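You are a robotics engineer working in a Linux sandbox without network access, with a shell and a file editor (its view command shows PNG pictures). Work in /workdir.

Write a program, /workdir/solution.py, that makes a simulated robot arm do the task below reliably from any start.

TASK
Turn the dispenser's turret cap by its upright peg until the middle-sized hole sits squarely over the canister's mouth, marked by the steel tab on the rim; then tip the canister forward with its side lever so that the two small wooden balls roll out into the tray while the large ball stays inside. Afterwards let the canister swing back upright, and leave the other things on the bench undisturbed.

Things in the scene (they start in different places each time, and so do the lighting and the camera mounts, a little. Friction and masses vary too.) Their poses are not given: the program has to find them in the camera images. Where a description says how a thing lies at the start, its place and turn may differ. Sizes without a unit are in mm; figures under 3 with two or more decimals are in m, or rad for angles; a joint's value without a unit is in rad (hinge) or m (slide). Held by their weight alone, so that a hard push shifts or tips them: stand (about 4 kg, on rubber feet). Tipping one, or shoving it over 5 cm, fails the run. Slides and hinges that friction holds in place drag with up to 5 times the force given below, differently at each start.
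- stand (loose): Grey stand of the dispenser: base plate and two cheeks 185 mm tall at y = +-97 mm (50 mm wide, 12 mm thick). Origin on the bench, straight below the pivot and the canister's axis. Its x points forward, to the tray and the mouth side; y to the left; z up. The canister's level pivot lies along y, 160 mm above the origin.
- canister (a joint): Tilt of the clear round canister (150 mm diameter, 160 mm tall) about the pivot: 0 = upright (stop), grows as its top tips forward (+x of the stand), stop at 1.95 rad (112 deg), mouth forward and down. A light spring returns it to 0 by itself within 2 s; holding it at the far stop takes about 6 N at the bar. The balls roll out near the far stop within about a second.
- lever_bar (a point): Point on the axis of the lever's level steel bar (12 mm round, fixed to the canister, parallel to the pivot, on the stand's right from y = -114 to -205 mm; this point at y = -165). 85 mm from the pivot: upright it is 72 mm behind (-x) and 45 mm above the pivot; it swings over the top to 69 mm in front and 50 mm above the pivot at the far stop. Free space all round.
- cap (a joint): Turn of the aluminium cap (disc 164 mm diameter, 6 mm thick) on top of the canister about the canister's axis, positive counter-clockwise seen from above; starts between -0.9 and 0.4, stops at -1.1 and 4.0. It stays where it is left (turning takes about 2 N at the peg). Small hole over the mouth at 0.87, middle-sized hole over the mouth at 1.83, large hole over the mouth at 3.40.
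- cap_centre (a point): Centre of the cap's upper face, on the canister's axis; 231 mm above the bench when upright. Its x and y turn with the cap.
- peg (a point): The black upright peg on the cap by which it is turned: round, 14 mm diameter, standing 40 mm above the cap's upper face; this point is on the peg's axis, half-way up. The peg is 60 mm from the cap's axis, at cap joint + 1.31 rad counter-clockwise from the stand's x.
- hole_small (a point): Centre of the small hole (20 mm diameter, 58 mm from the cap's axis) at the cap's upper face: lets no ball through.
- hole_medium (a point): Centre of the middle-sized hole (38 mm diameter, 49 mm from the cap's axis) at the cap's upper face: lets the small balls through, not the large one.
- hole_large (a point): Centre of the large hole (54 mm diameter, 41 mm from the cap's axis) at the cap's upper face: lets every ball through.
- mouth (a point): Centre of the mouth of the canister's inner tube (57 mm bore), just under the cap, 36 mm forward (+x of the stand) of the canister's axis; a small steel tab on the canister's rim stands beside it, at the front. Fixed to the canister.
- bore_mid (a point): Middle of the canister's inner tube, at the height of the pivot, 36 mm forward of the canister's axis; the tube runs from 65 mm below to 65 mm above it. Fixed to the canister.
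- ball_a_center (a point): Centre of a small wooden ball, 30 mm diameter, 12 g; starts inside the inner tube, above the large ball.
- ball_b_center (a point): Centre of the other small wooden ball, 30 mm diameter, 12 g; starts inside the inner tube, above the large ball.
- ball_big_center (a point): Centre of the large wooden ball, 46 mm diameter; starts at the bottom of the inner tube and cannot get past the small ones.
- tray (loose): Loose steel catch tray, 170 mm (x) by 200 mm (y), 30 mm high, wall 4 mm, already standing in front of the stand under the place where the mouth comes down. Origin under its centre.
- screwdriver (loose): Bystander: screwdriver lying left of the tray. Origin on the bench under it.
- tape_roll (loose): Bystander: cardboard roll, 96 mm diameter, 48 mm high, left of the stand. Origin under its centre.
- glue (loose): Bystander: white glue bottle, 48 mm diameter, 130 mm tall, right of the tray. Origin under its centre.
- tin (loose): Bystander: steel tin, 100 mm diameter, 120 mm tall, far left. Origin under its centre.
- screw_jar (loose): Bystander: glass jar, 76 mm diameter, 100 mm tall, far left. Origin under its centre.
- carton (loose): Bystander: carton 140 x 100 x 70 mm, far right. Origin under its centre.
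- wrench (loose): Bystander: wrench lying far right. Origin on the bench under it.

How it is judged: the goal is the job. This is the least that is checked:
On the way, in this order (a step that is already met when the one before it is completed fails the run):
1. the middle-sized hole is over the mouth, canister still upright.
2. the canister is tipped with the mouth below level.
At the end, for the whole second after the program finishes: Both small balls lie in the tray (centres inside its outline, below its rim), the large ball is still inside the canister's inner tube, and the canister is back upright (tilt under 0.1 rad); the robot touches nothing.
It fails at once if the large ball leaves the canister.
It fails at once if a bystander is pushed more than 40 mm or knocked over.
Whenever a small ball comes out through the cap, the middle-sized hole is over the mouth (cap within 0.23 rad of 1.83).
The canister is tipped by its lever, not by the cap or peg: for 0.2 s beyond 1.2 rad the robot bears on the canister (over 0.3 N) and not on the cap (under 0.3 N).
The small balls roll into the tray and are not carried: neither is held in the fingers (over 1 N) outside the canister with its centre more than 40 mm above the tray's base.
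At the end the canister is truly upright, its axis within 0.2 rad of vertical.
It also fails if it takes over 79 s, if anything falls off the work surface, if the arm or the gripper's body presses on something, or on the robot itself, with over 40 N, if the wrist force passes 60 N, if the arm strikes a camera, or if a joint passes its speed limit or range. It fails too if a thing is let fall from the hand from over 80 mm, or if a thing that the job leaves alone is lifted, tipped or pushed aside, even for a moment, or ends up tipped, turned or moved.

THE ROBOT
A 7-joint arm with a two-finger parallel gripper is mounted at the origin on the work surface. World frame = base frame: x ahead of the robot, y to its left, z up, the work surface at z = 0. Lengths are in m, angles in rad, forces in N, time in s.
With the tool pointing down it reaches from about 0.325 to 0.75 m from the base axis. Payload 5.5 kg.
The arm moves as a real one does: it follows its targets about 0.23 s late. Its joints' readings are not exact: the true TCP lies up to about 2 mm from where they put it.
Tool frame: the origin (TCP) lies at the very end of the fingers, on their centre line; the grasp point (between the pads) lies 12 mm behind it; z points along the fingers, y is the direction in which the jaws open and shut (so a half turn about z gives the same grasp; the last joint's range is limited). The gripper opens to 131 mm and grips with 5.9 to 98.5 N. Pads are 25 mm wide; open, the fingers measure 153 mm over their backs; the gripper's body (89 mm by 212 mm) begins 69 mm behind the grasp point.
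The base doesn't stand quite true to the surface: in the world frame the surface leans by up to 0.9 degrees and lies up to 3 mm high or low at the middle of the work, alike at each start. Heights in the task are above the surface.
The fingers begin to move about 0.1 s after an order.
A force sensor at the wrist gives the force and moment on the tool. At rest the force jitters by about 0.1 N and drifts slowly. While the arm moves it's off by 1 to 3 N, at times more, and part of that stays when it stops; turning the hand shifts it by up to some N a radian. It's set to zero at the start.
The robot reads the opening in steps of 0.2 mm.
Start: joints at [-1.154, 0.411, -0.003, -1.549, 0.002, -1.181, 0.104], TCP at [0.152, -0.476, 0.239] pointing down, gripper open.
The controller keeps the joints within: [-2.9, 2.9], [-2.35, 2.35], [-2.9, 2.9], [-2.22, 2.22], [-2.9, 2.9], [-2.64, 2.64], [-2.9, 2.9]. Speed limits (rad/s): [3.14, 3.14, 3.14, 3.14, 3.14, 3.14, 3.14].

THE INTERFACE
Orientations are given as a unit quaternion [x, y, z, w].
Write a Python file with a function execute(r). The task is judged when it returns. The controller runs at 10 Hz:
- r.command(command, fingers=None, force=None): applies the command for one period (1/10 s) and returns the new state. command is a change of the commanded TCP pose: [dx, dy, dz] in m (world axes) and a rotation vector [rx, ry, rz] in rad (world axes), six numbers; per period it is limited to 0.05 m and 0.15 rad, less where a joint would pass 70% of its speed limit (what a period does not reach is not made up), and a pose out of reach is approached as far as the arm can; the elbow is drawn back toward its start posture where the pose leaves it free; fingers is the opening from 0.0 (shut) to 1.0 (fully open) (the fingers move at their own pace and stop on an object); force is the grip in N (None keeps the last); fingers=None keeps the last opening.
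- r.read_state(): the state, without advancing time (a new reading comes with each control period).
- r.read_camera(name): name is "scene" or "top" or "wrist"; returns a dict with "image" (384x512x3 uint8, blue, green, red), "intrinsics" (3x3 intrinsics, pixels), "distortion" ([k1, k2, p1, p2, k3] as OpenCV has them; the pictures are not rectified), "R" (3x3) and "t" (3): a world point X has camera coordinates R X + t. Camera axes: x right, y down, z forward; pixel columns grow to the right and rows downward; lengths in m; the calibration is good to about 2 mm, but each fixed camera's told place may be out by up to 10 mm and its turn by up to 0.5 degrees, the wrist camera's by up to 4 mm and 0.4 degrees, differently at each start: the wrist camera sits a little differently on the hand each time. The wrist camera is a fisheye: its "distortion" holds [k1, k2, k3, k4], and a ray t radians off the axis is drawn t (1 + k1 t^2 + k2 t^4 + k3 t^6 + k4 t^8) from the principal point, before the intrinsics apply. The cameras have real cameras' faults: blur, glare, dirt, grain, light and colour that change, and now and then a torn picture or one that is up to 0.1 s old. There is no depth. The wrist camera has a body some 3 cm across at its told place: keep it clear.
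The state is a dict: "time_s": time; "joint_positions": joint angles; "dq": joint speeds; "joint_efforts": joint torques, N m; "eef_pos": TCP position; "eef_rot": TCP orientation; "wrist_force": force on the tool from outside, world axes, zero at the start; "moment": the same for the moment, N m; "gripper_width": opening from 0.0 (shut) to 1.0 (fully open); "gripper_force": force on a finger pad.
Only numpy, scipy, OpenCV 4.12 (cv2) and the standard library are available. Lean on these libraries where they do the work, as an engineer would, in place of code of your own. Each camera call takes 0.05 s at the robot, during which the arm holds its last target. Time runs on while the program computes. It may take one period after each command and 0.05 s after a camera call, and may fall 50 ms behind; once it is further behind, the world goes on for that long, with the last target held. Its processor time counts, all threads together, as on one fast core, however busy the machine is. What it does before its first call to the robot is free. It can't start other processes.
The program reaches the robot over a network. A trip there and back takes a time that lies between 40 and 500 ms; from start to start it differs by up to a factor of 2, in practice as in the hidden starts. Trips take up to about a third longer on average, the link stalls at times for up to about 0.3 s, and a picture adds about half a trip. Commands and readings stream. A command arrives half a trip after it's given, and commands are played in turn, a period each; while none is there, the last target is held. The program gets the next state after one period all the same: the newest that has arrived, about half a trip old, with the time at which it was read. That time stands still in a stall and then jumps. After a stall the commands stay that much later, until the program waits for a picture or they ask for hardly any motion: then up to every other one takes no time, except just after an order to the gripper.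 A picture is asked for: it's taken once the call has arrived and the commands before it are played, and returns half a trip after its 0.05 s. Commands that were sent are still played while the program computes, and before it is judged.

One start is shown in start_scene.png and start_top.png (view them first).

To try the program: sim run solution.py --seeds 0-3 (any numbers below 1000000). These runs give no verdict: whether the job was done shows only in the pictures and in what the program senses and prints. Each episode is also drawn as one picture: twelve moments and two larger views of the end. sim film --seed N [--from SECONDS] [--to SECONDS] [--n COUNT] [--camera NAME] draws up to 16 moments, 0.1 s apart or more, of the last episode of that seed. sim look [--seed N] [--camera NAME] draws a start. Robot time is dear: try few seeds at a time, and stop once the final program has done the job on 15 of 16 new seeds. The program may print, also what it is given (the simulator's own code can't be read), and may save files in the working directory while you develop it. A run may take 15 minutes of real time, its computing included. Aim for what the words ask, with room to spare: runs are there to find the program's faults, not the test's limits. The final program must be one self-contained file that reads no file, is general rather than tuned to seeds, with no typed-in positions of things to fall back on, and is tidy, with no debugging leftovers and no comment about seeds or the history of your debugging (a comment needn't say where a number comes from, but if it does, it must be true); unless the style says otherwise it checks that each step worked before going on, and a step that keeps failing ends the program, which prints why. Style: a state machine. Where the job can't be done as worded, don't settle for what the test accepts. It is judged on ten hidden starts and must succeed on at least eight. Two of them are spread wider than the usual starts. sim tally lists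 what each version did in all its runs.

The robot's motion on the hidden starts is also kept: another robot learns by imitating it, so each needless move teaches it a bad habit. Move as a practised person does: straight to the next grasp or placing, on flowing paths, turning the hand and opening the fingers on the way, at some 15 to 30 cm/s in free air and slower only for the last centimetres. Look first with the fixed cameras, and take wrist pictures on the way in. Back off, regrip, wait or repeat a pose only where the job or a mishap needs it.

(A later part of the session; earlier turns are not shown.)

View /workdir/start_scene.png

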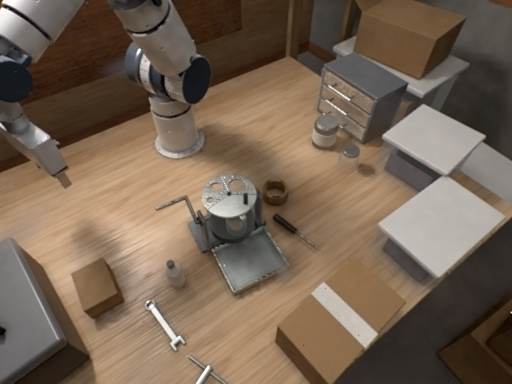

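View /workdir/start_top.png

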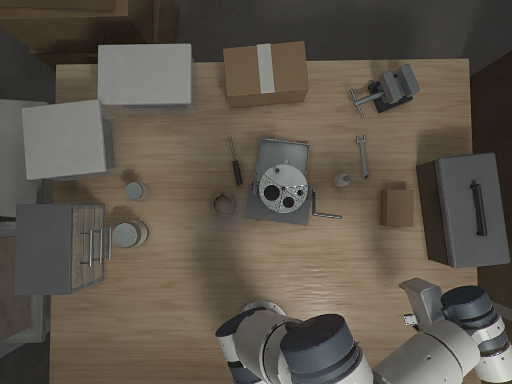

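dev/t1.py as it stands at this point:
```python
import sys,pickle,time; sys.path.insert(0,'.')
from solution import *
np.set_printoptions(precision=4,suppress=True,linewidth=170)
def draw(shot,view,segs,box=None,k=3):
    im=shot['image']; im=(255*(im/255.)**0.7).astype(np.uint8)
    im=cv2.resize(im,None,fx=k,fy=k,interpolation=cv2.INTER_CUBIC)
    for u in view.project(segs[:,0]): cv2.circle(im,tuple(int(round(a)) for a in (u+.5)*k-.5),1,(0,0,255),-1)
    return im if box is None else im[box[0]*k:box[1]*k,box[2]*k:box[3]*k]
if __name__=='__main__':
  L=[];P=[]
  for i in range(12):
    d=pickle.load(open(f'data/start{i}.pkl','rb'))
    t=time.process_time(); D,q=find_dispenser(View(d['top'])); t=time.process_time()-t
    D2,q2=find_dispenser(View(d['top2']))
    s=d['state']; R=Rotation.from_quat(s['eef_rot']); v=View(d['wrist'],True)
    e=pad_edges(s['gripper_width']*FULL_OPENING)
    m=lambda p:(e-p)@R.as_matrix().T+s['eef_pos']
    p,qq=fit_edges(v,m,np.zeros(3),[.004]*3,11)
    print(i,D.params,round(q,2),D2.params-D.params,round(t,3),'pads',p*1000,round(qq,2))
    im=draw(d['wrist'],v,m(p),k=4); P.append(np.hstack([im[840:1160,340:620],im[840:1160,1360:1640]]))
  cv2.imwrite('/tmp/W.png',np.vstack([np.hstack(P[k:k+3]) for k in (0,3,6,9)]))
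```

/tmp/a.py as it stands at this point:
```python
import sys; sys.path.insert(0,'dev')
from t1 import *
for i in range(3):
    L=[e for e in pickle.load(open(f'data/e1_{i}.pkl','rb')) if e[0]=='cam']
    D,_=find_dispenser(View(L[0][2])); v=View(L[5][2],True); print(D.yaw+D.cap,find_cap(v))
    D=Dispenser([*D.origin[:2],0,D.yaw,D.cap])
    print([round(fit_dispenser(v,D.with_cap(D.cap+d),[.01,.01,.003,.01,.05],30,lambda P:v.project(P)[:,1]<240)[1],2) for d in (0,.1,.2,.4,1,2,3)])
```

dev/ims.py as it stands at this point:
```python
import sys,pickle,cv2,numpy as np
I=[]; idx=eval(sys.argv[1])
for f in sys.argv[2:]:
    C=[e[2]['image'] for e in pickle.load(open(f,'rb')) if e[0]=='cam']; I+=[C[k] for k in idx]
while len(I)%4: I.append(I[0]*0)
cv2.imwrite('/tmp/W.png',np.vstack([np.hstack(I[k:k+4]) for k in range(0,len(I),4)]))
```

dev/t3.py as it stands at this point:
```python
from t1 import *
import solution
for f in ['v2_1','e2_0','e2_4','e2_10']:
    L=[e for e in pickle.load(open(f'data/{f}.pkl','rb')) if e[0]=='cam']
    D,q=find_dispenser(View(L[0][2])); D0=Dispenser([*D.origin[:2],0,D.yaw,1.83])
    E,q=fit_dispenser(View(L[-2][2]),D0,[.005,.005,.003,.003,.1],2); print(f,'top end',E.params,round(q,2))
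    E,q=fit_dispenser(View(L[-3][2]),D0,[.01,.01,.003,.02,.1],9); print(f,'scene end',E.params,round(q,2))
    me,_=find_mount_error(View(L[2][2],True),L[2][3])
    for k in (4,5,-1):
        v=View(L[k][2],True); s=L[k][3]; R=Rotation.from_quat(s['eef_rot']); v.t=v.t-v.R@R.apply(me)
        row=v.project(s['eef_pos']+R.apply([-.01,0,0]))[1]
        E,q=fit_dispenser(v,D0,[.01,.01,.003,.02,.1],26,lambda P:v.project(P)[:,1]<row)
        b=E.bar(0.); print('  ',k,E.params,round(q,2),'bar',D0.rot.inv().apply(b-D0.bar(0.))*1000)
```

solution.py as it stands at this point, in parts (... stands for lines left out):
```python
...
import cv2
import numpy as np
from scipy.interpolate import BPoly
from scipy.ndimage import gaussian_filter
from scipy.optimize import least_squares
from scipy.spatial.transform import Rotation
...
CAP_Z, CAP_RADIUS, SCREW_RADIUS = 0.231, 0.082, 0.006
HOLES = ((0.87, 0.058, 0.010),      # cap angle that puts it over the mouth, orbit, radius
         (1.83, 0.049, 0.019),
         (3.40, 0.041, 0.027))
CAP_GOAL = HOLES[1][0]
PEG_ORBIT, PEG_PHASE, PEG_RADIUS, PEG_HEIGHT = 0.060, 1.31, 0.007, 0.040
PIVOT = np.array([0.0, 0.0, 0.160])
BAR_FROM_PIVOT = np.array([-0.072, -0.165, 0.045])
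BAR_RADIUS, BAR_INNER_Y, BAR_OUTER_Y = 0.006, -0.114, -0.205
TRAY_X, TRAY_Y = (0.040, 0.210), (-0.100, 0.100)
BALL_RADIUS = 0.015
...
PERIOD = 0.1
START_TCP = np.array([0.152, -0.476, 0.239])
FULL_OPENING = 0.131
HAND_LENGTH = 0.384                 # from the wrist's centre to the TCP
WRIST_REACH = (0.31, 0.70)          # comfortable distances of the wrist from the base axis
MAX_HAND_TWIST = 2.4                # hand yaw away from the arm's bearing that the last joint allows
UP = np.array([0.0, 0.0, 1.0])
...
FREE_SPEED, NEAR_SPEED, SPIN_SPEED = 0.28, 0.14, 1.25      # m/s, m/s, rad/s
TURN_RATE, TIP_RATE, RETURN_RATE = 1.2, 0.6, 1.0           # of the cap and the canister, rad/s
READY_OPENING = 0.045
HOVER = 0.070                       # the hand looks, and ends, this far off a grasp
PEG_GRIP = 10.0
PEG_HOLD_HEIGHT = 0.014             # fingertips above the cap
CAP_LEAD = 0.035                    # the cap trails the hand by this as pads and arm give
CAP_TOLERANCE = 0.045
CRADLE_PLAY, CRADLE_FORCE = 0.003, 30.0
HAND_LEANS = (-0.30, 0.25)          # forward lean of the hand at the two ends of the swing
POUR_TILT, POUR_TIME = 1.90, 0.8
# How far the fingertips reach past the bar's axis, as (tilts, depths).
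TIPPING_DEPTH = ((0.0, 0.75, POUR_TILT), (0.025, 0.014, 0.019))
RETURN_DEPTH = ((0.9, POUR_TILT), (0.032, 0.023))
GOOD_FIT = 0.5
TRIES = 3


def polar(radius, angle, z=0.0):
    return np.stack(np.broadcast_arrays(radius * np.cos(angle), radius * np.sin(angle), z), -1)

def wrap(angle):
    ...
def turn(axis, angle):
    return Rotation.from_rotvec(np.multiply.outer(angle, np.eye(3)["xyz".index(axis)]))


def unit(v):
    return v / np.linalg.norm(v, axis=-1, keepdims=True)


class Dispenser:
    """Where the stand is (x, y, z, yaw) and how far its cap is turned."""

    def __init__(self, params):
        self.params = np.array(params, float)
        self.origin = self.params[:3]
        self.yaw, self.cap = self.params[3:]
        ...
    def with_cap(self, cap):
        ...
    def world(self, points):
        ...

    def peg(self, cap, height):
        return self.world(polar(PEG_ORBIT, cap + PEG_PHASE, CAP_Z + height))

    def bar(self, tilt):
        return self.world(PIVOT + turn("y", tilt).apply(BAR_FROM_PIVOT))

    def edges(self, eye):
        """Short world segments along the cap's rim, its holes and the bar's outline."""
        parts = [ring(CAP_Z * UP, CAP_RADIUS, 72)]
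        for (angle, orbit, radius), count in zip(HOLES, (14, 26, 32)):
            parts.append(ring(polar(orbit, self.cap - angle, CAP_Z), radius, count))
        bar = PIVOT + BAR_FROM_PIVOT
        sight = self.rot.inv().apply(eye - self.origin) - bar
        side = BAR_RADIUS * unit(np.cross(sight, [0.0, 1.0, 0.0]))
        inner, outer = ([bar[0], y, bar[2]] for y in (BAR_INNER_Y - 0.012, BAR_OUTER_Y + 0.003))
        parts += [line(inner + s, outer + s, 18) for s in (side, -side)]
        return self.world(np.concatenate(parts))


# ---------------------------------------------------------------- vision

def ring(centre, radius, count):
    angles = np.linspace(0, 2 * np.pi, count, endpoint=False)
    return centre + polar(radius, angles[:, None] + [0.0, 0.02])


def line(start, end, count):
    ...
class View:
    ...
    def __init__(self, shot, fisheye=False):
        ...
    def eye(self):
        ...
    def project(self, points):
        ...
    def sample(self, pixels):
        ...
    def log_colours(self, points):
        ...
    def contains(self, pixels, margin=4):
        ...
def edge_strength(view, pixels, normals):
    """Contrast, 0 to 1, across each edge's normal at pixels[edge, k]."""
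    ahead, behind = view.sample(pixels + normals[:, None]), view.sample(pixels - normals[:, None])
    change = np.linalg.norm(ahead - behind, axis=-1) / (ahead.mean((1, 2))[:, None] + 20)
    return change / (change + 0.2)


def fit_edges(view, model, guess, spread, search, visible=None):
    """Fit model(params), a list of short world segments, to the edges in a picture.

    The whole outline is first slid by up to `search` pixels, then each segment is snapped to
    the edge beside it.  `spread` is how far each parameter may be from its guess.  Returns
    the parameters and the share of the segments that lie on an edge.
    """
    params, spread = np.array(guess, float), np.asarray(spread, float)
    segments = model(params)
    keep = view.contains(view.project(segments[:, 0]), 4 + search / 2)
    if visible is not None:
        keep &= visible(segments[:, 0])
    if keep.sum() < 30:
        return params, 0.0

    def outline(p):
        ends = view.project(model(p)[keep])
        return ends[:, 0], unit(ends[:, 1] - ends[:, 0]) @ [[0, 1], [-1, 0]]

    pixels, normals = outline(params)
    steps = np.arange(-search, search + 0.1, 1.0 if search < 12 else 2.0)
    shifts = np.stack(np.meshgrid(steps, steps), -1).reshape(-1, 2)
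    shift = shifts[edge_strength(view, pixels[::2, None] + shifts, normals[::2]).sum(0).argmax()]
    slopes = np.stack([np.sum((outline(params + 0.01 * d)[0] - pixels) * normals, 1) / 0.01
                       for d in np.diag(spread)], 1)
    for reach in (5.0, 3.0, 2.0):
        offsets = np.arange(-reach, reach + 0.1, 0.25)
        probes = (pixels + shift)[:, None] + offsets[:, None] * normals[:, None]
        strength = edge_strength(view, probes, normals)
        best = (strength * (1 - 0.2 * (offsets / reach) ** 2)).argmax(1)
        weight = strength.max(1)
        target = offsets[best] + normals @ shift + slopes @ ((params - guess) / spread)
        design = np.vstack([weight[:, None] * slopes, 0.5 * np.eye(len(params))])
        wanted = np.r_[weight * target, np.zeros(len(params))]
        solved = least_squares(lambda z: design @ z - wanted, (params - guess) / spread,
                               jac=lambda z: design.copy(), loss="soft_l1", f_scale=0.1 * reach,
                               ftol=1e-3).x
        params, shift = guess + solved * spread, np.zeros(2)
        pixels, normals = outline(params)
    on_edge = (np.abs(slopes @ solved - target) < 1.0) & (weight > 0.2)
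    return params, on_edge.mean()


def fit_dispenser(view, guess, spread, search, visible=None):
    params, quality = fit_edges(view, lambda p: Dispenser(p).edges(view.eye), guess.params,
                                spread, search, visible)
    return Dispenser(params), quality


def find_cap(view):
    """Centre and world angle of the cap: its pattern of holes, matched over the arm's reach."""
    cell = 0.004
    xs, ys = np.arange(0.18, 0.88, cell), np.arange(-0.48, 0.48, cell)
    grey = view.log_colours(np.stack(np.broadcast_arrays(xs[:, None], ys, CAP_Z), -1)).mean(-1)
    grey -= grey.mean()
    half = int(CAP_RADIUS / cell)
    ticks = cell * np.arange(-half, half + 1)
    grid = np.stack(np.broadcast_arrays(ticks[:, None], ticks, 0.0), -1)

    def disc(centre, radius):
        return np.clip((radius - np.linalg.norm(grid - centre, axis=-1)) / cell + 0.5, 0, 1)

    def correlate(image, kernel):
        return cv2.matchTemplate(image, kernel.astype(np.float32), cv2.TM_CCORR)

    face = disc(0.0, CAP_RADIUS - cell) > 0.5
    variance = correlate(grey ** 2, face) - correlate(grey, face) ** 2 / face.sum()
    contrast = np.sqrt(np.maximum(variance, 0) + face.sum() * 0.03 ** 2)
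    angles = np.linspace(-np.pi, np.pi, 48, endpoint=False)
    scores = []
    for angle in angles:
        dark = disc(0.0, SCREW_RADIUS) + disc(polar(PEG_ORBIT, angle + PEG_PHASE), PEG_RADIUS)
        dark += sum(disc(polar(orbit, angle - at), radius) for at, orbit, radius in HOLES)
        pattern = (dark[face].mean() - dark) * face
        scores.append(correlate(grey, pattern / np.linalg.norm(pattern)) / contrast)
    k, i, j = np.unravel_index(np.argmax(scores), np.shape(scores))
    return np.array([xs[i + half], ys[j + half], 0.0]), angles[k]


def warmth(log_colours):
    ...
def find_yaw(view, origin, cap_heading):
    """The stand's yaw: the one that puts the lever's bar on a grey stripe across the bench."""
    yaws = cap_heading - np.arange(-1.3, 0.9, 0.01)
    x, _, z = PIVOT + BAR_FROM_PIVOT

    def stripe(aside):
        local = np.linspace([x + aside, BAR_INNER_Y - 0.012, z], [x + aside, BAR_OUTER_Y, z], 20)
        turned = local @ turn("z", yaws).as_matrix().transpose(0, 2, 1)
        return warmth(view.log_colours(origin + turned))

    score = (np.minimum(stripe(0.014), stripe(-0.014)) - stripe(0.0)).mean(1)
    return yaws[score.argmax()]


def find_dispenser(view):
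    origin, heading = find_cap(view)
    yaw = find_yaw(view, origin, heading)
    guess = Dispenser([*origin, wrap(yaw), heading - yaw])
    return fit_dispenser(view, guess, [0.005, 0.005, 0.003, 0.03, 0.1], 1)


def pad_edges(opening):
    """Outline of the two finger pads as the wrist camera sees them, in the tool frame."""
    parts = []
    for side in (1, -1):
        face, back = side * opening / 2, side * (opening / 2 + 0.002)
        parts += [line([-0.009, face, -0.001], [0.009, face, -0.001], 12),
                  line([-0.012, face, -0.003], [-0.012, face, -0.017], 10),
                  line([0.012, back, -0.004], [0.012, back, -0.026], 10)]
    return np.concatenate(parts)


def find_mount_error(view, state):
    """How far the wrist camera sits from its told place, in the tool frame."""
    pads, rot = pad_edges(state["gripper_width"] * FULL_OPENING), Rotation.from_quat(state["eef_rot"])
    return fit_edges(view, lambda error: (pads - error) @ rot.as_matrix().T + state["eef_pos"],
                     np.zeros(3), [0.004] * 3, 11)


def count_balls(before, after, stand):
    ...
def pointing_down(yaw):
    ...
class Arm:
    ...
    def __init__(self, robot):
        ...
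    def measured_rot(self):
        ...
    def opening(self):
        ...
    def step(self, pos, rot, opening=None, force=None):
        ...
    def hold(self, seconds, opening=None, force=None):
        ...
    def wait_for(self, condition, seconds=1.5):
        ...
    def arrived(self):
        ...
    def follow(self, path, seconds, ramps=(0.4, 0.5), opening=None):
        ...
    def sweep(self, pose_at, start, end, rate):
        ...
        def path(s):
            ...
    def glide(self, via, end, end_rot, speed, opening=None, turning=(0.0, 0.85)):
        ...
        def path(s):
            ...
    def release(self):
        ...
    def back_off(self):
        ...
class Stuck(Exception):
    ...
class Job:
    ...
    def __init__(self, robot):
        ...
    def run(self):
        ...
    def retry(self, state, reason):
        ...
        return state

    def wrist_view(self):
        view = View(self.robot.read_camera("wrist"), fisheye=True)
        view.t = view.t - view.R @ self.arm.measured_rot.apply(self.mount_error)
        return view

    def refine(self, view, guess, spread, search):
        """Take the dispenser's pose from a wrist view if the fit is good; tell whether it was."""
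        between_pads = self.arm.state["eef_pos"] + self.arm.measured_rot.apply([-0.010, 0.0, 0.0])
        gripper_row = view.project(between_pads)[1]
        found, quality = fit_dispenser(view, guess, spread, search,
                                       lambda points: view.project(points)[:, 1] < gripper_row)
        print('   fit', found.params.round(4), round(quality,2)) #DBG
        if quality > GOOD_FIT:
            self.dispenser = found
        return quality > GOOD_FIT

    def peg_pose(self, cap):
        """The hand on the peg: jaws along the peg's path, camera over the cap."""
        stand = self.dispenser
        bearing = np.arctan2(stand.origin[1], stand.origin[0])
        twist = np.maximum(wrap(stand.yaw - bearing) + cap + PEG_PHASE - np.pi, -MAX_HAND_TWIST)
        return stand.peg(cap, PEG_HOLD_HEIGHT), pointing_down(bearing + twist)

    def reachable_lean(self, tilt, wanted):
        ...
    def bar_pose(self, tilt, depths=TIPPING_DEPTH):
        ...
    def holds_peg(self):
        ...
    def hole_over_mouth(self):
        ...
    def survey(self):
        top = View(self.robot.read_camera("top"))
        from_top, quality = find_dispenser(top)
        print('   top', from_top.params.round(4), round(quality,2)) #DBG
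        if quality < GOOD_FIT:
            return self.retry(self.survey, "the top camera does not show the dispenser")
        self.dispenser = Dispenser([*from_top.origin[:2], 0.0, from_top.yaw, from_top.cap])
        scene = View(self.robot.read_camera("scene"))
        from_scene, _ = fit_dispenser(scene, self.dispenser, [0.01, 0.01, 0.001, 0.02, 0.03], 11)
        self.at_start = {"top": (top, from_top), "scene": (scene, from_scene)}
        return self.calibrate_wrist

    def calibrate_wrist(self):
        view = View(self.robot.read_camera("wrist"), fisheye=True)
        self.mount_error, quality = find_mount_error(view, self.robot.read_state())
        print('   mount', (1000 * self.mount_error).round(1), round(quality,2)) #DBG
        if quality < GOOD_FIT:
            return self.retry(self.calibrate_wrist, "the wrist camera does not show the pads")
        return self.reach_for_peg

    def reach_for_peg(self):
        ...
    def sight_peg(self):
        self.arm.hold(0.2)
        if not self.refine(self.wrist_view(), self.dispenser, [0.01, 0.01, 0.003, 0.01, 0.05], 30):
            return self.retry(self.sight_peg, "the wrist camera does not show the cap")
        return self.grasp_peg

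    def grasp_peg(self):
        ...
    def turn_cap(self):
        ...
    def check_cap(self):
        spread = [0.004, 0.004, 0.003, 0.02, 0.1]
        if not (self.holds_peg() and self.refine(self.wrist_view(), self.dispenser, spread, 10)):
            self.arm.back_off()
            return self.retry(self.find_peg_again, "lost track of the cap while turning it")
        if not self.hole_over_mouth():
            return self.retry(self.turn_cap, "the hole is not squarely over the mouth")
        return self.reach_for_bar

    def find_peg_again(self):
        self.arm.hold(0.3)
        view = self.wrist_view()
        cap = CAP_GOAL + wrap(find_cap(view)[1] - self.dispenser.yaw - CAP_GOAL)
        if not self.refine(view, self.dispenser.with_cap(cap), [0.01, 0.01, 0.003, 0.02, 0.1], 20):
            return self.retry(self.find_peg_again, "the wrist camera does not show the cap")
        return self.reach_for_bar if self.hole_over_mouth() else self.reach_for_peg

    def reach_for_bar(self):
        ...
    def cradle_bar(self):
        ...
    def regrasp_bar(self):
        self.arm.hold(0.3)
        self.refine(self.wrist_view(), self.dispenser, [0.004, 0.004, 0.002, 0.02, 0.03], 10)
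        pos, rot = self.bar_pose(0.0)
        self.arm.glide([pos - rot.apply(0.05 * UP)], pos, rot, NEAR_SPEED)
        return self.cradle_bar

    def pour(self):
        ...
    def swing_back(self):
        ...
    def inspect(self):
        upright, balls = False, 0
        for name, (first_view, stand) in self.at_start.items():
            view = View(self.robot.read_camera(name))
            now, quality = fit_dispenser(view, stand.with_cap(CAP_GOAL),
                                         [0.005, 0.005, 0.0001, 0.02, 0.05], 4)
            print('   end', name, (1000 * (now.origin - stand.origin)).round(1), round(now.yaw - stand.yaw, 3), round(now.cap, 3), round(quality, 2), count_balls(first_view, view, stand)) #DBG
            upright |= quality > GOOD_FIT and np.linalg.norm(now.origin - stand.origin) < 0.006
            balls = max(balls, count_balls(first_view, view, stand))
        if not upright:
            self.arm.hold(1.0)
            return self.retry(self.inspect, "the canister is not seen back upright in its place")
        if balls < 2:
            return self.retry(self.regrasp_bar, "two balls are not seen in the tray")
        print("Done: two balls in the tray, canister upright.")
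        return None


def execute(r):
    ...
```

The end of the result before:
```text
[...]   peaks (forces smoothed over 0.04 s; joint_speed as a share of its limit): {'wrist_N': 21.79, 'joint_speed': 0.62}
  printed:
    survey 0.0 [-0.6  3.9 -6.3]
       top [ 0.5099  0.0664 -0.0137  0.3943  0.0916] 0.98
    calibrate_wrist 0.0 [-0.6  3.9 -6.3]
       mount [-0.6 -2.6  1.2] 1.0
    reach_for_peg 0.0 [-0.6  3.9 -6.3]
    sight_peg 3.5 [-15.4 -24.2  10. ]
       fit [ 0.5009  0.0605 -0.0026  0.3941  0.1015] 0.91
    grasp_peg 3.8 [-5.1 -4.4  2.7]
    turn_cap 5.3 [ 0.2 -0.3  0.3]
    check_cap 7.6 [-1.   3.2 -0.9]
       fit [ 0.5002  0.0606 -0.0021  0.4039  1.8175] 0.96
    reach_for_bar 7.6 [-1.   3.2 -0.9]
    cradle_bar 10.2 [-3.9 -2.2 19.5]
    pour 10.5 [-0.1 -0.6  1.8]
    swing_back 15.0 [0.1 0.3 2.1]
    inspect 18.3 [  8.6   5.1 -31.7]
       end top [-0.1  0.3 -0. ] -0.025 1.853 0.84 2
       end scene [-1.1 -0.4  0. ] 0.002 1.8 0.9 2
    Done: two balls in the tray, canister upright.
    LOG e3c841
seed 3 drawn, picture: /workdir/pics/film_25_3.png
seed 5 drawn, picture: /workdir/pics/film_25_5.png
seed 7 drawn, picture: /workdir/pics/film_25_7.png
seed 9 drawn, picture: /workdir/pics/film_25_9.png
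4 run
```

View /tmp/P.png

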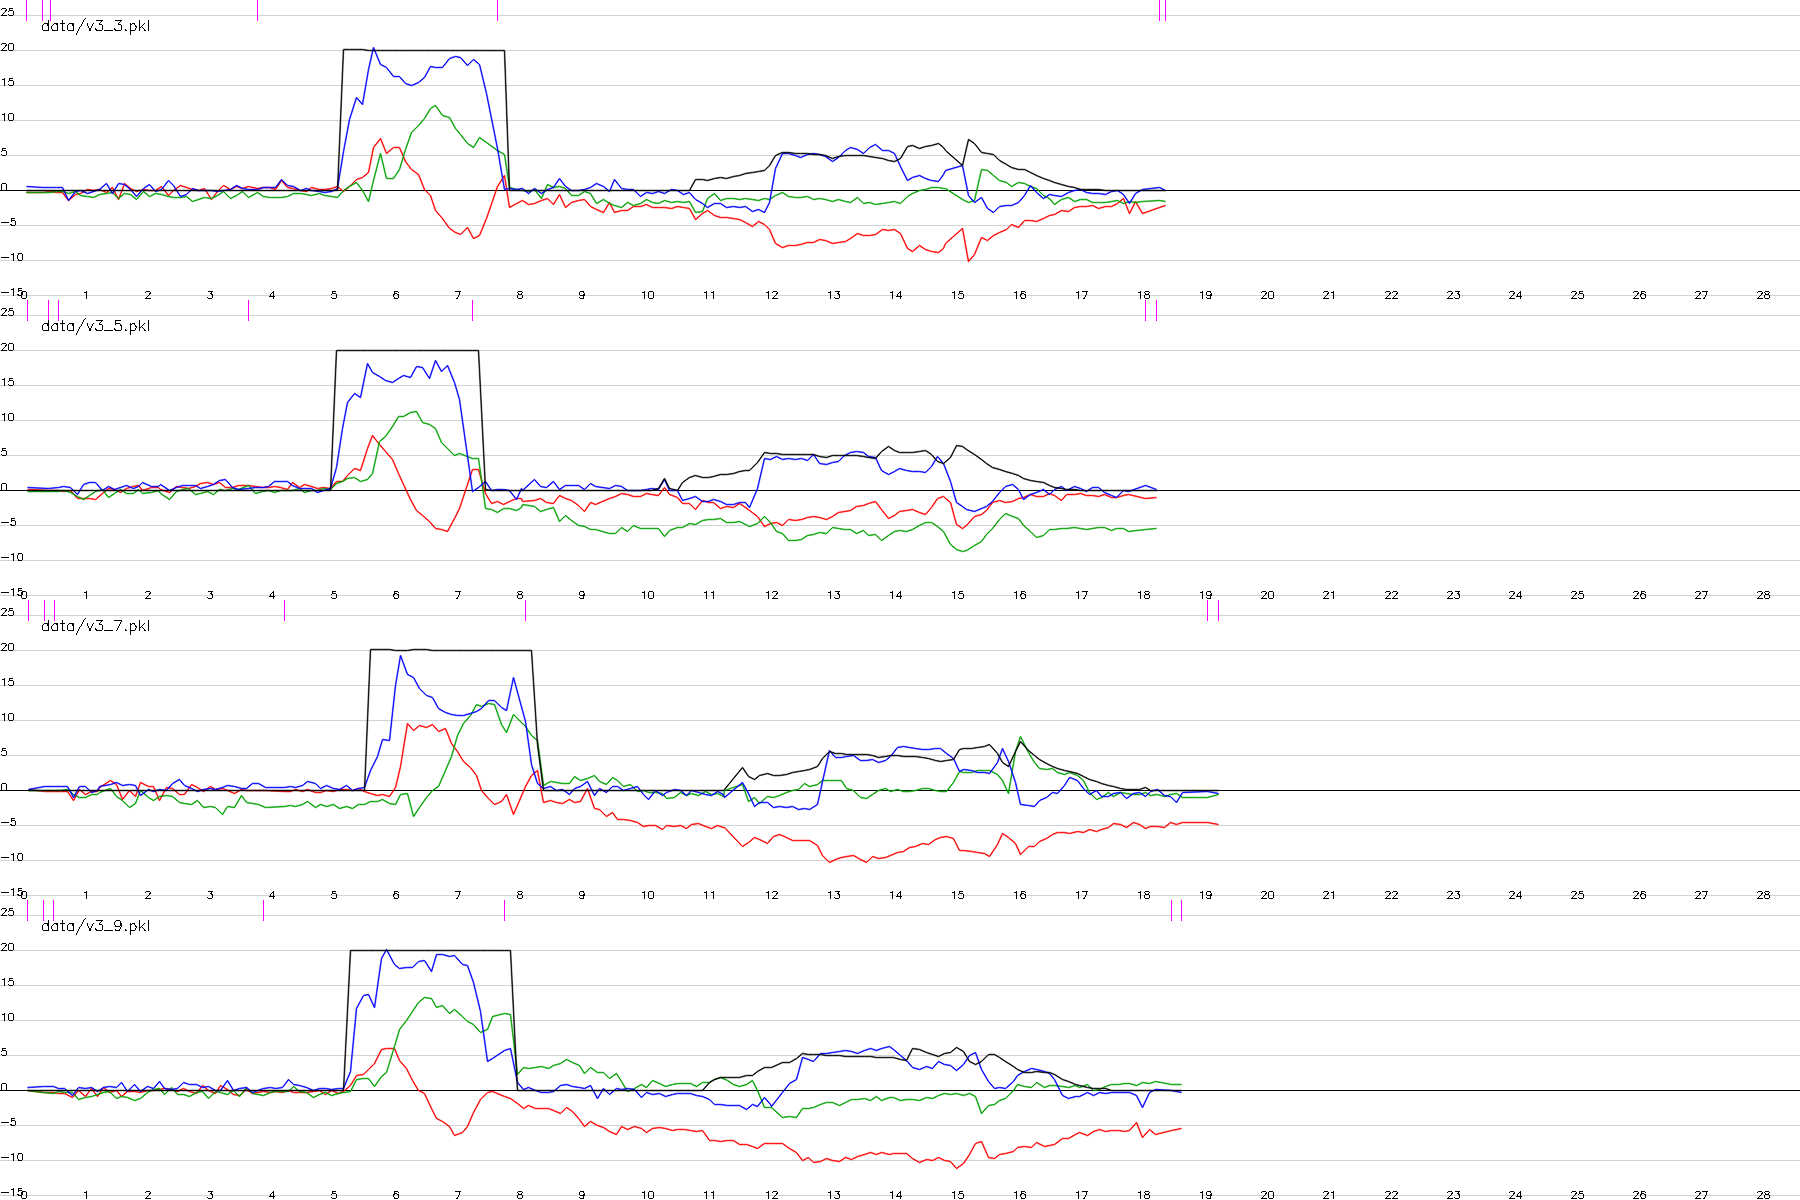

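```bash
cd /workdir; python3 - <<'E'
s=open('solution.py').read()
def rep(a,b):
    global s
    assert a in s,a
    s=s.replace(a,b)
def between(a,b,new):
    global s
    i=s.index(a); j=s.index(b,i); s=s[:i]+new+s[j:]
rep('(0.025, 0.014, 0.019)','(0.024, 0.013, 0.017)')
rep('((0.9, POUR_TILT), (0.032, 0.023))','((0.9, 1.4, POUR_TILT), (0.034, 0.030, 0.021))')
between('    def edges(self, eye):','# ---------------------------------------------------------------- vision','''    def edges(self, eye):
        """Short world segments along the cap's rim, its holes and the bar's outline."""
        holes = [ring(polar(orbit, self.cap - angle, CAP_Z), radius, count)
                 for (angle, orbit, radius), count in zip(HOLES, (14, 26, 32))]
        bar = PIVOT + BAR_FROM_PIVOT
        sight = self.rot.inv().apply(eye - self.origin) - bar
        side = BAR_RADIUS * unit(np.cross(sight, [0.0, 1.0, 0.0]))
        inner, outer = ([bar[0], y, bar[2]] for y in (BAR_INNER_Y - 0.012, BAR_OUTER_Y + 0.003))
        flanks = [line(inner + s, outer + s, 18) for s in (side, -side)]
        parts = {"rim": [ring(CAP_Z * UP, CAP_RADIUS, 72)], "holes": holes, "bar": flanks}
        return {name: self.world(np.concatenate(part)) for name, part in parts.items()}


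''')
between('def fit_edges','    pixels, normals = outline(params)\n    steps','''def fit_edges(view, model, guess, spread, search, last_row=np.inf):
    """Fit model(params), named groups of short world segments, to the edges in a picture.

    The whole outline is first slid by up to `search` pixels, then each segment is snapped to
    the edge beside it.  `spread` is how far each parameter may be from its guess.  Returns the
    parameters and, for each group, the share of its visible segments that lie on an edge.
    """
    params, spread = np.array(guess, float), np.asarray(spread, float)
    groups = model(params)
    pixels = view.project(np.concatenate(list(groups.values()))[:, 0])
    keep = view.contains(pixels, 4 + search / 2) & (pixels[:, 1] < last_row)
    names = np.repeat(list(groups), [len(group) for group in groups.values()])[keep]
    if keep.sum() < 30:
        return params, dict.fromkeys(groups, 0.0)

    def outline(p):
        ends = view.project(np.concatenate(list(model(p).values()))[keep])
        return ends[:, 0], unit(ends[:, 1] - ends[:, 0]) @ [[0, 1], [-1, 0]]

''')
between('    return params, on_edge.mean()','def find_cap','''    return params, {name: on_edge[names == name].sum() / max(np.sum(names == name), 1)
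                    for name in groups}


def fits(support, *names):
    return all(support[name] > GOOD_FIT for name in names)


def fit_dispenser(view, guess, spread, search, last_row=np.inf):
    params, support = fit_edges(view, lambda p: Dispenser(p).edges(view.eye), guess.params,
                                spread, search, last_row)
    return Dispenser(params), support


''')
rep('''    return fit_edges(view, lambda error: (pads - error) @ rot.as_matrix().T + state["eef_pos"],
                     np.zeros(3), [0.004] * 3, 11)''','''
    def model(error):
        return {"pads": (pads - error) @ rot.as_matrix().T + state["eef_pos"]}

    return fit_edges(view, model, np.zeros(3), [0.004] * 3, 11)''')
open('solution.py','w').write(s)
E
mkdir -p looks; time (for i in $(seq 100 159); do p=$(sim look --seed $i --camera top | awk '{print $2}'); mv $p looks/top$i.png; done)
cat > /tmp/a.py <<'E'
import sys; sys.path.insert(0,'dev')
from t1 import *
c=pickle.load(open('data/start0.pkl','rb'))['top']; T=[]
for i in range(100,160):
    c['image']=cv2.imread(f'looks/top{i}.png'); v=View(c); D,q=find_dispenser(v)
    print(i,D.params,{k:round(float(x),2) for k,x in q.items()})
    u=v.project(D.world([0,-.05,.2])).astype(int)
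    T.append(draw(c,v,np.concatenate(list(D.edges(v.eye).values()))[::3],(u[1]-50,u[1]+40,u[0]-50,u[0]+50),2))
cv2.imwrite('/tmp/W.png',np.vstack([np.hstack(T[k:k+10]) for k in range(0,60,10)]))
E
python3 /tmp/a.py
```

View /tmp/W.png

```text
100 [ 0.5928  0.0947  0.0042 -0.1431 -0.4161] {'rim': 0.97, 'holes': 1.0, 'bar': 0.67}
101 [ 0.5892  0.151  -0.0008 -0.0261 -0.428 ] {'rim': 0.96, 'holes': 1.0, 'bar': 0.86}
102 [ 0.4906  0.0774  0.0007  0.3144 -0.4287] {'rim': 1.0, 'holes': 1.0, 'bar': 1.0}
103 [ 0.5511  0.0019 -0.0121 -0.045   0.3611] {'rim': 0.99, 'holes': 1.0, 'bar': 0.89}
104 [ 0.5566  0.0322 -0.0016 -0.0962 -0.4512] {'rim': 1.0, 'holes': 1.0, 'bar': 0.78}
105 [ 0.5714  0.1349 -0.0346  0.1685 -0.4651] {'rim': 0.96, 'holes': 1.0, 'bar': 0.44}
106 [ 0.5369 -0.0222 -0.0057 -0.0931 -0.7575] {'rim': 0.99, 'holes': 1.0, 'bar': 0.94}
107 [ 0.512   0.1391 -0.0249  0.0357 -0.45  ] {'rim': 0.97, 'holes': 1.0, 'bar': 0.97}
108 [ 0.5758 -0.0421 -0.0114  0.0422 -0.1278] {'rim': 1.0, 'holes': 1.0, 'bar': 0.39}
109 [ 0.5479 -0.0865 -0.0084  0.2788  0.196 ] {'rim': 1.0, 'holes': 1.0, 'bar': 1.0}
110 [ 0.5715  0.0716 -0.0091 -0.0927  0.2786] {'rim': 1.0, 'holes': 0.99, 'bar': 1.0}
111 [ 0.476   0.0157 -0.0234  0.4148 -0.1971] {'rim': 0.97, 'holes': 1.0, 'bar': 0.83}
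112 [ 0.5917  0.0813  0.0036 -0.2939 -0.5712] {'rim': 0.97, 'holes': 1.0, 'bar': 0.94}
113 [ 0.5237  0.0308 -0.0165  0.1278 -0.1605] {'rim': 1.0, 'holes': 1.0, 'bar': 0.92}
114 [ 0.5219 -0.064  -0.008  -0.388  -0.7486] {'rim': 0.93, 'holes': 1.0, 'bar': 0.83}
115 [ 0.4633  0.0617 -0.0195  0.5423 -0.3802] {'rim': 1.0, 'holes': 1.0, 'bar': 0.97}
116 [ 0.514   0.1516 -0.0002  0.0907  0.2981] {'rim': 1.0, 'holes': 1.0, 'bar': 0.89}
117 [ 0.4804  0.0071 -0.0039  0.1515 -0.0165] {'rim': 0.93, 'holes': 0.99, 'bar': 0.83}
118 [ 0.5877  0.1175 -0.0094  0.0636 -0.8894] {'rim': 0.94, 'holes': 1.0, 'bar': 1.0}
119 [ 0.4716  0.1631 -0.0095  0.2324 -0.709 ] {'rim': 0.99, 'holes': 1.0, 'bar': 0.75}
120 [ 0.5797 -0.1166 -0.0002  0.3818  0.2513] {'rim': 1.0, 'holes': 0.99, 'bar': 1.0}
121 [ 0.5124  0.0575 -0.0004 -0.1552 -0.7219] {'rim': 1.0, 'holes': 1.0, 'bar': 0.89}
122 [ 0.5138 -0.0067  0.0016  0.2091 -0.6962] {'rim': 1.0, 'holes': 1.0, 'bar': 0.75}
123 [ 0.5366  0.017  -0.0142  0.0689 -0.4822] {'rim': 1.0, 'holes': 1.0, 'bar': 0.72}
124 [ 0.5483 -0.0091 -0.0061  0.3518 -0.638 ] {'rim': 1.0, 'holes': 1.0, 'bar': 0.67}
125 [ 0.461   0.0944 -0.0144  0.1892 -0.7766] {'rim': 0.93, 'holes': 1.0, 'bar': 0.94}
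126 [ 0.5316  0.2102 -0.0202  0.0708  0.088 ] {'rim': 0.93, 'holes': 1.0, 'bar': 0.86}
127 [ 0.537  -0.1268 -0.0096 -0.0329 -0.4087] {'rim': 0.88, 'holes': 1.0, 'bar': 0.94}
128 [ 0.509   0.0946 -0.0207  0.1911  0.0485] {'rim': 1.0, 'holes': 1.0, 'bar': 0.78}
129 [ 0.5004 -0.0016 -0.0081  0.5666 -0.6274] {'rim': 0.89, 'holes': 1.0, 'bar': 0.58}
130 [ 0.4679 -0.1424  0.0001 -0.3825 -0.647 ] {'rim': 0.93, 'holes': 1.0, 'bar': 1.0}
131 [ 0.555   0.1036 -0.0258 -0.0831 -0.6082] {'rim': 0.96, 'holes': 0.94, 'bar': 1.0}
132 [ 0.46    0.1397 -0.0388  0.4928  0.317 ] {'rim': 0.92, 'holes': 1.0, 'bar': 0.94}
133 [ 0.5793 -0.0536 -0.      0.3654 -0.4502] {'rim': 0.88, 'holes': 0.99, 'bar': 0.86}
134 [ 0.5838  0.0295 -0.0132  0.3296 -0.7213] {'rim': 1.0, 'holes': 1.0, 'bar': 1.0}
135 [ 0.4902  0.0459 -0.0072  0.7186 -0.0261] {'rim': 1.0, 'holes': 1.0, 'bar': 0.94}
136 [ 0.5318  0.1739 -0.0013  0.576   0.2988] {'rim': 1.0, 'holes': 1.0, 'bar': 0.64}
137 [ 0.5264  0.0321 -0.0248  0.1011 -0.8053] {'rim': 0.93, 'holes': 1.0, 'bar': 0.83}
138 [ 0.4957  0.0144 -0.0132  0.2429 -0.0783] {'rim': 1.0, 'holes': 1.0, 'bar': 0.81}
139 [ 0.5347  0.0037 -0.0042 -0.0094  0.3311] {'rim': 1.0, 'holes': 1.0, 'bar': 0.72}
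140 [ 0.536   0.185  -0.0285  0.1476  0.1501] {'rim': 0.97, 'holes': 1.0, 'bar': 0.92}
141 [ 0.587   0.0356 -0.0006 -0.134  -0.119 ] {'rim': 1.0, 'holes': 1.0, 'bar': 1.0}
142 [ 0.5025 -0.0054 -0.006   0.3369  0.0645] {'rim': 0.97, 'holes': 1.0, 'bar': 0.86}
143 [ 0.5096  0.107  -0.0095  0.3983  0.0636] {'rim': 0.99, 'holes': 1.0, 'bar': 0.81}
144 [ 0.5667 -0.0351 -0.0321 -0.0507 -0.2793] {'rim': 1.0, 'holes': 0.97, 'bar': 0.94}
145 [ 0.5063 -0.0504 -0.0005 -0.3159  0.354 ] {'rim': 1.0, 'holes': 1.0, 'bar': 0.94}
146 [ 0.4896 -0.02   -0.0287  0.0681  0.0159] {'rim': 1.0, 'holes': 1.0, 'bar': 0.31}
147 [ 0.4928  0.1292 -0.019   0.3438 -0.4062] {'rim': 1.0, 'holes': 1.0, 'bar': 1.0}
148 [ 0.5716 -0.0057 -0.026  -0.1175  0.0575] {'rim': 1.0, 'holes': 1.0, 'bar': 0.83}
149 [ 0.554  -0.0017 -0.0228 -0.0398  0.2026] {'rim': 1.0, 'holes': 1.0, 'bar': 0.86}
150 [ 0.5352  0.0407 -0.015  -0.0218 -0.3628] {'rim': 1.0, 'holes': 1.0, 'bar': 0.86}
151 [ 0.5732  0.0053 -0.0301 -0.3381 -0.6309] {'rim': 0.96, 'holes': 1.0, 'bar': 0.89}
152 [ 0.5903 -0.0877 -0.0158 -0.4704 -0.3465] {'rim': 0.88, 'holes': 1.0, 'bar': 0.89}
153 [ 0.5643  0.0445 -0.0185  0.2083  0.329 ] {'rim': 0.99, 'holes': 0.99, 'bar': 1.0}
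154 [ 0.5356  0.0435 -0.0099  0.1712 -0.7975] {'rim': 1.0, 'holes': 1.0, 'bar': 0.64}
155 [ 0.4489  0.2029 -0.0193  0.3342 -0.2116] {'rim': 0.97, 'holes': 1.0, 'bar': 0.83}
156 [ 0.5445 -0.1253 -0.0128 -0.5082  0.1566] {'rim': 0.99, 'holes': 0.97, 'bar': 0.42}
157 [ 0.5857  0.0346 -0.0096  0.1614 -0.3711] {'rim': 1.0, 'holes': 1.0, 'bar': 1.0}
158 [ 0.555   0.079  -0.0103  0.3541 -0.5239] {'rim': 1.0, 'holes': 1.0, 'bar': 0.97}
159 [ 0.5773 -0.02   -0.0164 -0.2545 -0.5422] {'rim': 0.99, 'holes': 1.0, 'bar': 0.94}

real	4m49.735s
user	0m2.966s
sys	0m1.010s
```

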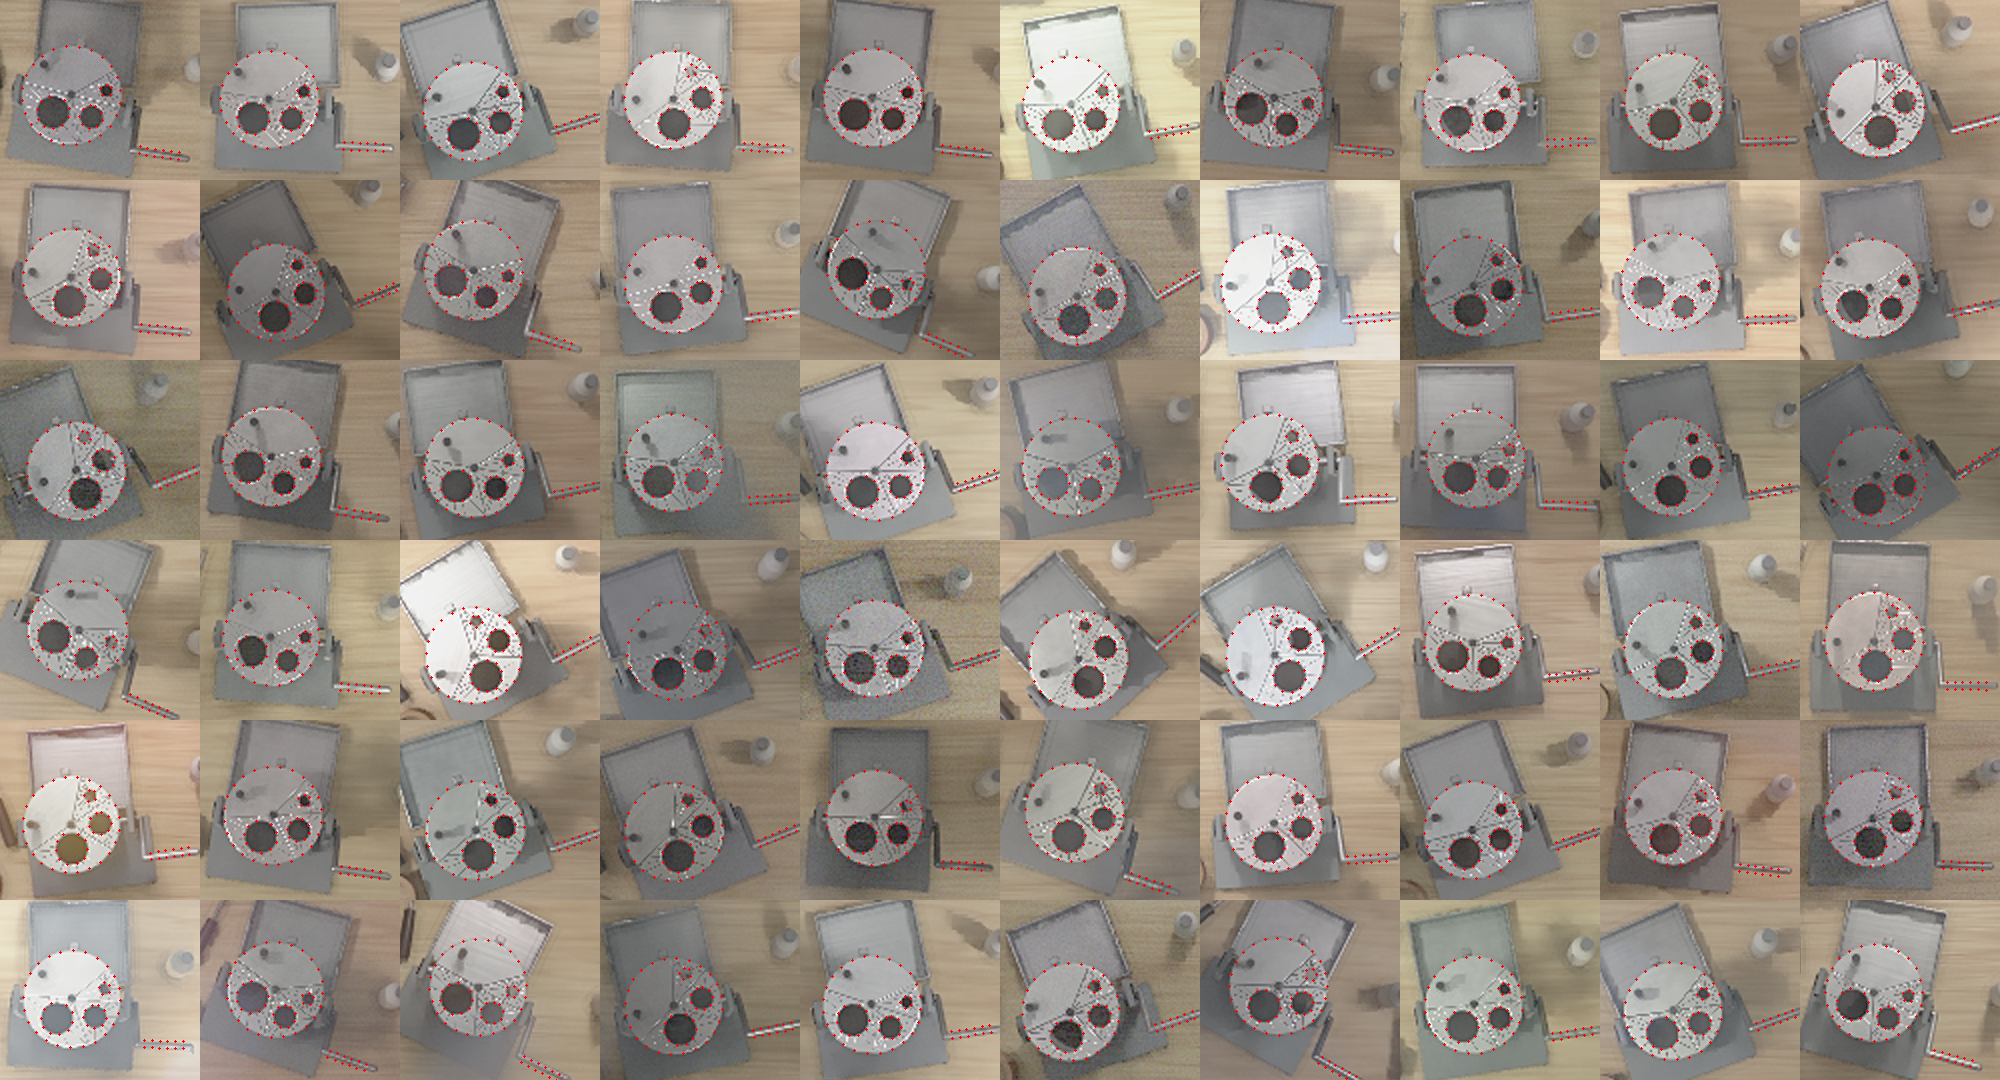

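```bash
cd /workdir; python3 - <<'E'
s=open('solution.py').read()
def rep(a,b):
    global s
    assert a in s,a
    s=s.replace(a,b)
def between(a,b,new):
    global s
    i=s.index(a); j=s.index(b,i); s=s[:i]+new+s[j:]
rep('GOOD_FIT = 0.5','GOOD_FIT = 0.45                     # share of a part\'s outline that must lie on edges')
rep('np.arange(-1.3, 0.9, 0.01)','np.arange(-1.2, CAP_GOAL + 0.5, 0.01)')
between('def find_dispenser','def pad_edges','''def find_dispenser(view):
    """A first, coarse pose of the dispenser from a picture taken above it."""
    origin, heading = find_cap(view)
    yaw = find_yaw(view, origin, heading)
    return Dispenser([*origin, wrap(yaw), heading - yaw])


''')
between('    def refine','    def peg_pose','''    def refine(self, view, guess, spread, search, parts):
        """Take the dispenser's pose from a wrist view, provided that these parts fit well."""
        between_pads = self.arm.state["eef_pos"] + self.arm.measured_rot.apply([-0.010, 0.0, 0.0])
        found, support = fit_dispenser(view, guess, spread, search, view.project(between_pads)[1])
        print('   fit', found.params.round(4), np.round(list(support.values()), 2)) #DBG
        if fits(support, parts):
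            self.dispenser = found
        return fits(support, parts)

''')
rep('''def fits(support, *names):
    return all(support[name] > GOOD_FIT for name in names)''','''def fits(support, parts):
    return all(support[name] > GOOD_FIT for name in parts)''')
rep('''class Dispenser:''','''CAP, CAP_AND_BAR = ("rim", "holes"), ("rim", "holes", "bar")


class Dispenser:''')
between('        from_top, quality = find_dispenser(top)','            return self.retry(self.survey','''        spread = [0.005, 0.005, 0.003, 0.03, 0.1]
        from_top, support = fit_dispenser(top, find_dispenser(top), spread, 1)
        print('   top', from_top.params.round(4), np.round(list(support.values()), 2)) #DBG
        if not fits(support, CAP):
''')
between('        self.mount_error, quality','            return self.retry(self.calibrate_wrist','''        self.mount_error, support = find_mount_error(view, self.robot.read_state())
        print('   mount', (1000 * self.mount_error).round(1), round(support["pads"],2)) #DBG
        if not fits(support, ["pads"]):
''')
rep('''        if not self.refine(self.wrist_view(), self.dispenser, [0.01, 0.01, 0.003, 0.01, 0.05], 30):''','''        spread = [0.01, 0.01, 0.003, 0.01, 0.05]
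        if not self.refine(self.wrist_view(), self.dispenser, spread, 30, CAP):''')
rep('''        if not (self.holds_peg() and self.refine(self.wrist_view(), self.dispenser, spread, 10)):''','''        seen = self.refine(self.wrist_view(), self.dispenser, spread, 10, CAP_AND_BAR)
        if not (seen and self.holds_peg()):''')
between('        cap = CAP_GOAL + wrap(','        return self.reach_for_bar if','''        spread = [0.005, 0.005, 0.003, 0.02, 0.1]
        if not self.refine(view, find_dispenser(view), spread, 10, CAP_AND_BAR):
            return self.retry(self.find_peg_again, "the wrist camera does not show cap and lever")
''')
rep('self.refine(self.wrist_view(), self.dispenser, [0.004, 0.004, 0.002, 0.02, 0.03], 10)','''spread = [0.004, 0.004, 0.002, 0.02, 0.03]
        if not self.refine(self.wrist_view(), self.dispenser, spread, 10, ["bar"]):
            return self.retry(self.regrasp_bar, "the wrist camera does not show the lever")''')
rep('now, quality = fit_dispenser(view, stand','now, support = fit_dispenser(view, stand')
rep('round(quality, 2), count','np.round(list(support.values()), 2), count')
rep('upright |= quality > GOOD_FIT and','upright |= fits(support, CAP) and')
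open('solution.py','w').write(s)
E
cat > /tmp/a.py <<'E'
import sys; sys.path.insert(0,'dev')
from t1 import *
np.set_printoptions(precision=3,suppress=True,linewidth=200)
for f in ['v2_1','v1_2','e2_0','e2_4','e2_10','v3_3','v3_5','v3_7','v3_9']:
    L=[e for e in pickle.load(open(f'data/{f}.pkl','rb')) if e[0]=='cam']
    v=View(L[0][2]); D,_=fit_dispenser(v,find_dispenser(v),[0.005, 0.005, 0.003, 0.03, 0.1],1); D=Dispenser([*D.origin[:2],0,D.yaw,D.cap])
    me,_=find_mount_error(View(L[2][2],True),L[2][3])
    def V(k):
        v=View(L[k][2],True); s=L[k][3]; R=Rotation.from_quat(s['eef_rot']); v.t=v.t-v.R@R.apply(me)
        return v,v.project(s['eef_pos']+R.apply([-.01,0,0]))[1]
    v,row=V(3); E,su=fit_dispenser(v,D,[0.01, 0.01, 0.003, 0.01, 0.05],30,row); print(f,np.array(list(su.values())),'wrong:',np.array(list(fit_dispenser(v,D.with_cap(D.cap+.5),[0.01, 0.01, 0.003, 0.01, 0.05],30,row)[1].values())))
    v,row=V(4); F,su=fit_dispenser(v,E.with_cap(1.83),[0.004, 0.004, 0.003, 0.02, 0.1],10,row); print('   check',F.params,np.array(list(su.values())))
    o=[]
    for dy,dq in ((-.04,0),(-.025,0),(.025,0),(.04,0),(0,-.15),(0,-.08),(0,.08),(0,.15)):
        G,su=fit_dispenser(v,Dispenser(F.params+[0,0,0,dy,dq-dy]),[0.004, 0.004, 0.003, 0.02, 0.1],10,row); o.append(f'{G.cap-F.cap:.3f}({min(su.values()):.2f})')
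    print('   ',*o)
E
python3 /tmp/a.py
```

```text
v2_1 [0.889 1.    0.   ] wrong: [0.861 0.319 0.   ]
   check [ 0.476  0.079 -0.003  0.154  1.818] [0.891 0.903 1.   ]
    0.033(0.53) -0.001(0.89) -0.001(0.87) -0.042(0.50) -0.077(0.50) -0.005(0.90) 0.003(0.86) 0.098(0.31)
v1_2 [0.889 1.    0.   ] wrong: [0.278 0.528 0.   ]
   check [ 0.531  0.001 -0.002 -0.116  1.745] [0.911 0.958 1.   ]
    0.066(0.75) -0.001(0.91) -0.001(0.93) -0.064(0.69) -0.071(0.42) -0.002(0.91) -0.000(0.93) 0.056(0.47)
e2_0 [0.75  0.778 0.   ] wrong: [0.153 0.292 0.   ]
   check [ 0.568  0.049 -0.003  0.328  1.793] [0.685 0.694 0.972]
    0.027(0.58) -0.002(0.70) 0.000(0.65) -0.057(0.31) -0.047(0.42) -0.004(0.65) 0.005(0.61) 0.057(0.35)
e2_4 [0.931 0.986 0.   ] wrong: [0.944 0.097 0.   ]
   check [ 0.557  0.121 -0.004  0.276  1.834] [0.926 0.986 0.917]
    0.038(0.64) 0.001(0.92) -0.000(0.92) -0.042(0.58) -0.101(0.31) -0.001(0.94) 0.003(0.93) 0.042(0.62)
e2_10 [0.958 0.972 0.   ] wrong: [0.444 0.583 0.   ]
   check [ 0.6   -0.014 -0.003 -0.374  1.838] [0.836 0.917 1.   ]
    0.036(0.53) 0.035(0.69) 0.001(0.89) -0.042(0.61) -0.142(0.22) -0.001(0.82) 0.004(0.82) 0.055(0.47)
v3_3 [0.903 1.    0.   ] wrong: [0.917 0.389 0.   ]
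   check [ 0.511  0.03  -0.003 -0.154  1.825] [0.944 0.986 1.   ]
    0.032(0.69) 0.029(0.69) -0.001(0.94) -0.038(0.58) -0.081(0.39) -0.001(0.94) 0.001(0.94) 0.064(0.47)
v3_5 [0.903 1.    0.   ] wrong: [0.347 0.542 0.   ]
   check [ 0.519 -0.042 -0.003 -0.033  1.798] [0.846 0.958 1.   ]
    0.043(0.61) 0.001(0.86) -0.001(0.87) -0.036(0.64) -0.057(0.62) -0.001(0.86) 0.001(0.86) 0.115(0.39)
v3_7 [0.875 1.    0.   ] wrong: [0.875 0.278 0.   ]
   check [ 0.586  0.047 -0.004 -0.4    1.816] [0.926 0.931 1.   ]
    0.043(0.69) 0.000(0.94) -0.001(0.91) -0.034(0.56) -0.086(0.40) -0.002(0.94) 0.001(0.94) 0.034(0.81)
v3_9 [0.861 0.958 0.   ] wrong: [0.236 0.472 0.   ]
   check [ 0.5    0.061 -0.002  0.404  1.818] [0.962 0.944 1.   ]
    0.054(0.44) 0.000(0.92) -0.001(0.91) -0.026(0.50) -0.085(0.36) -0.001(0.93) 0.001(0.93) 0.053(0.49)
```

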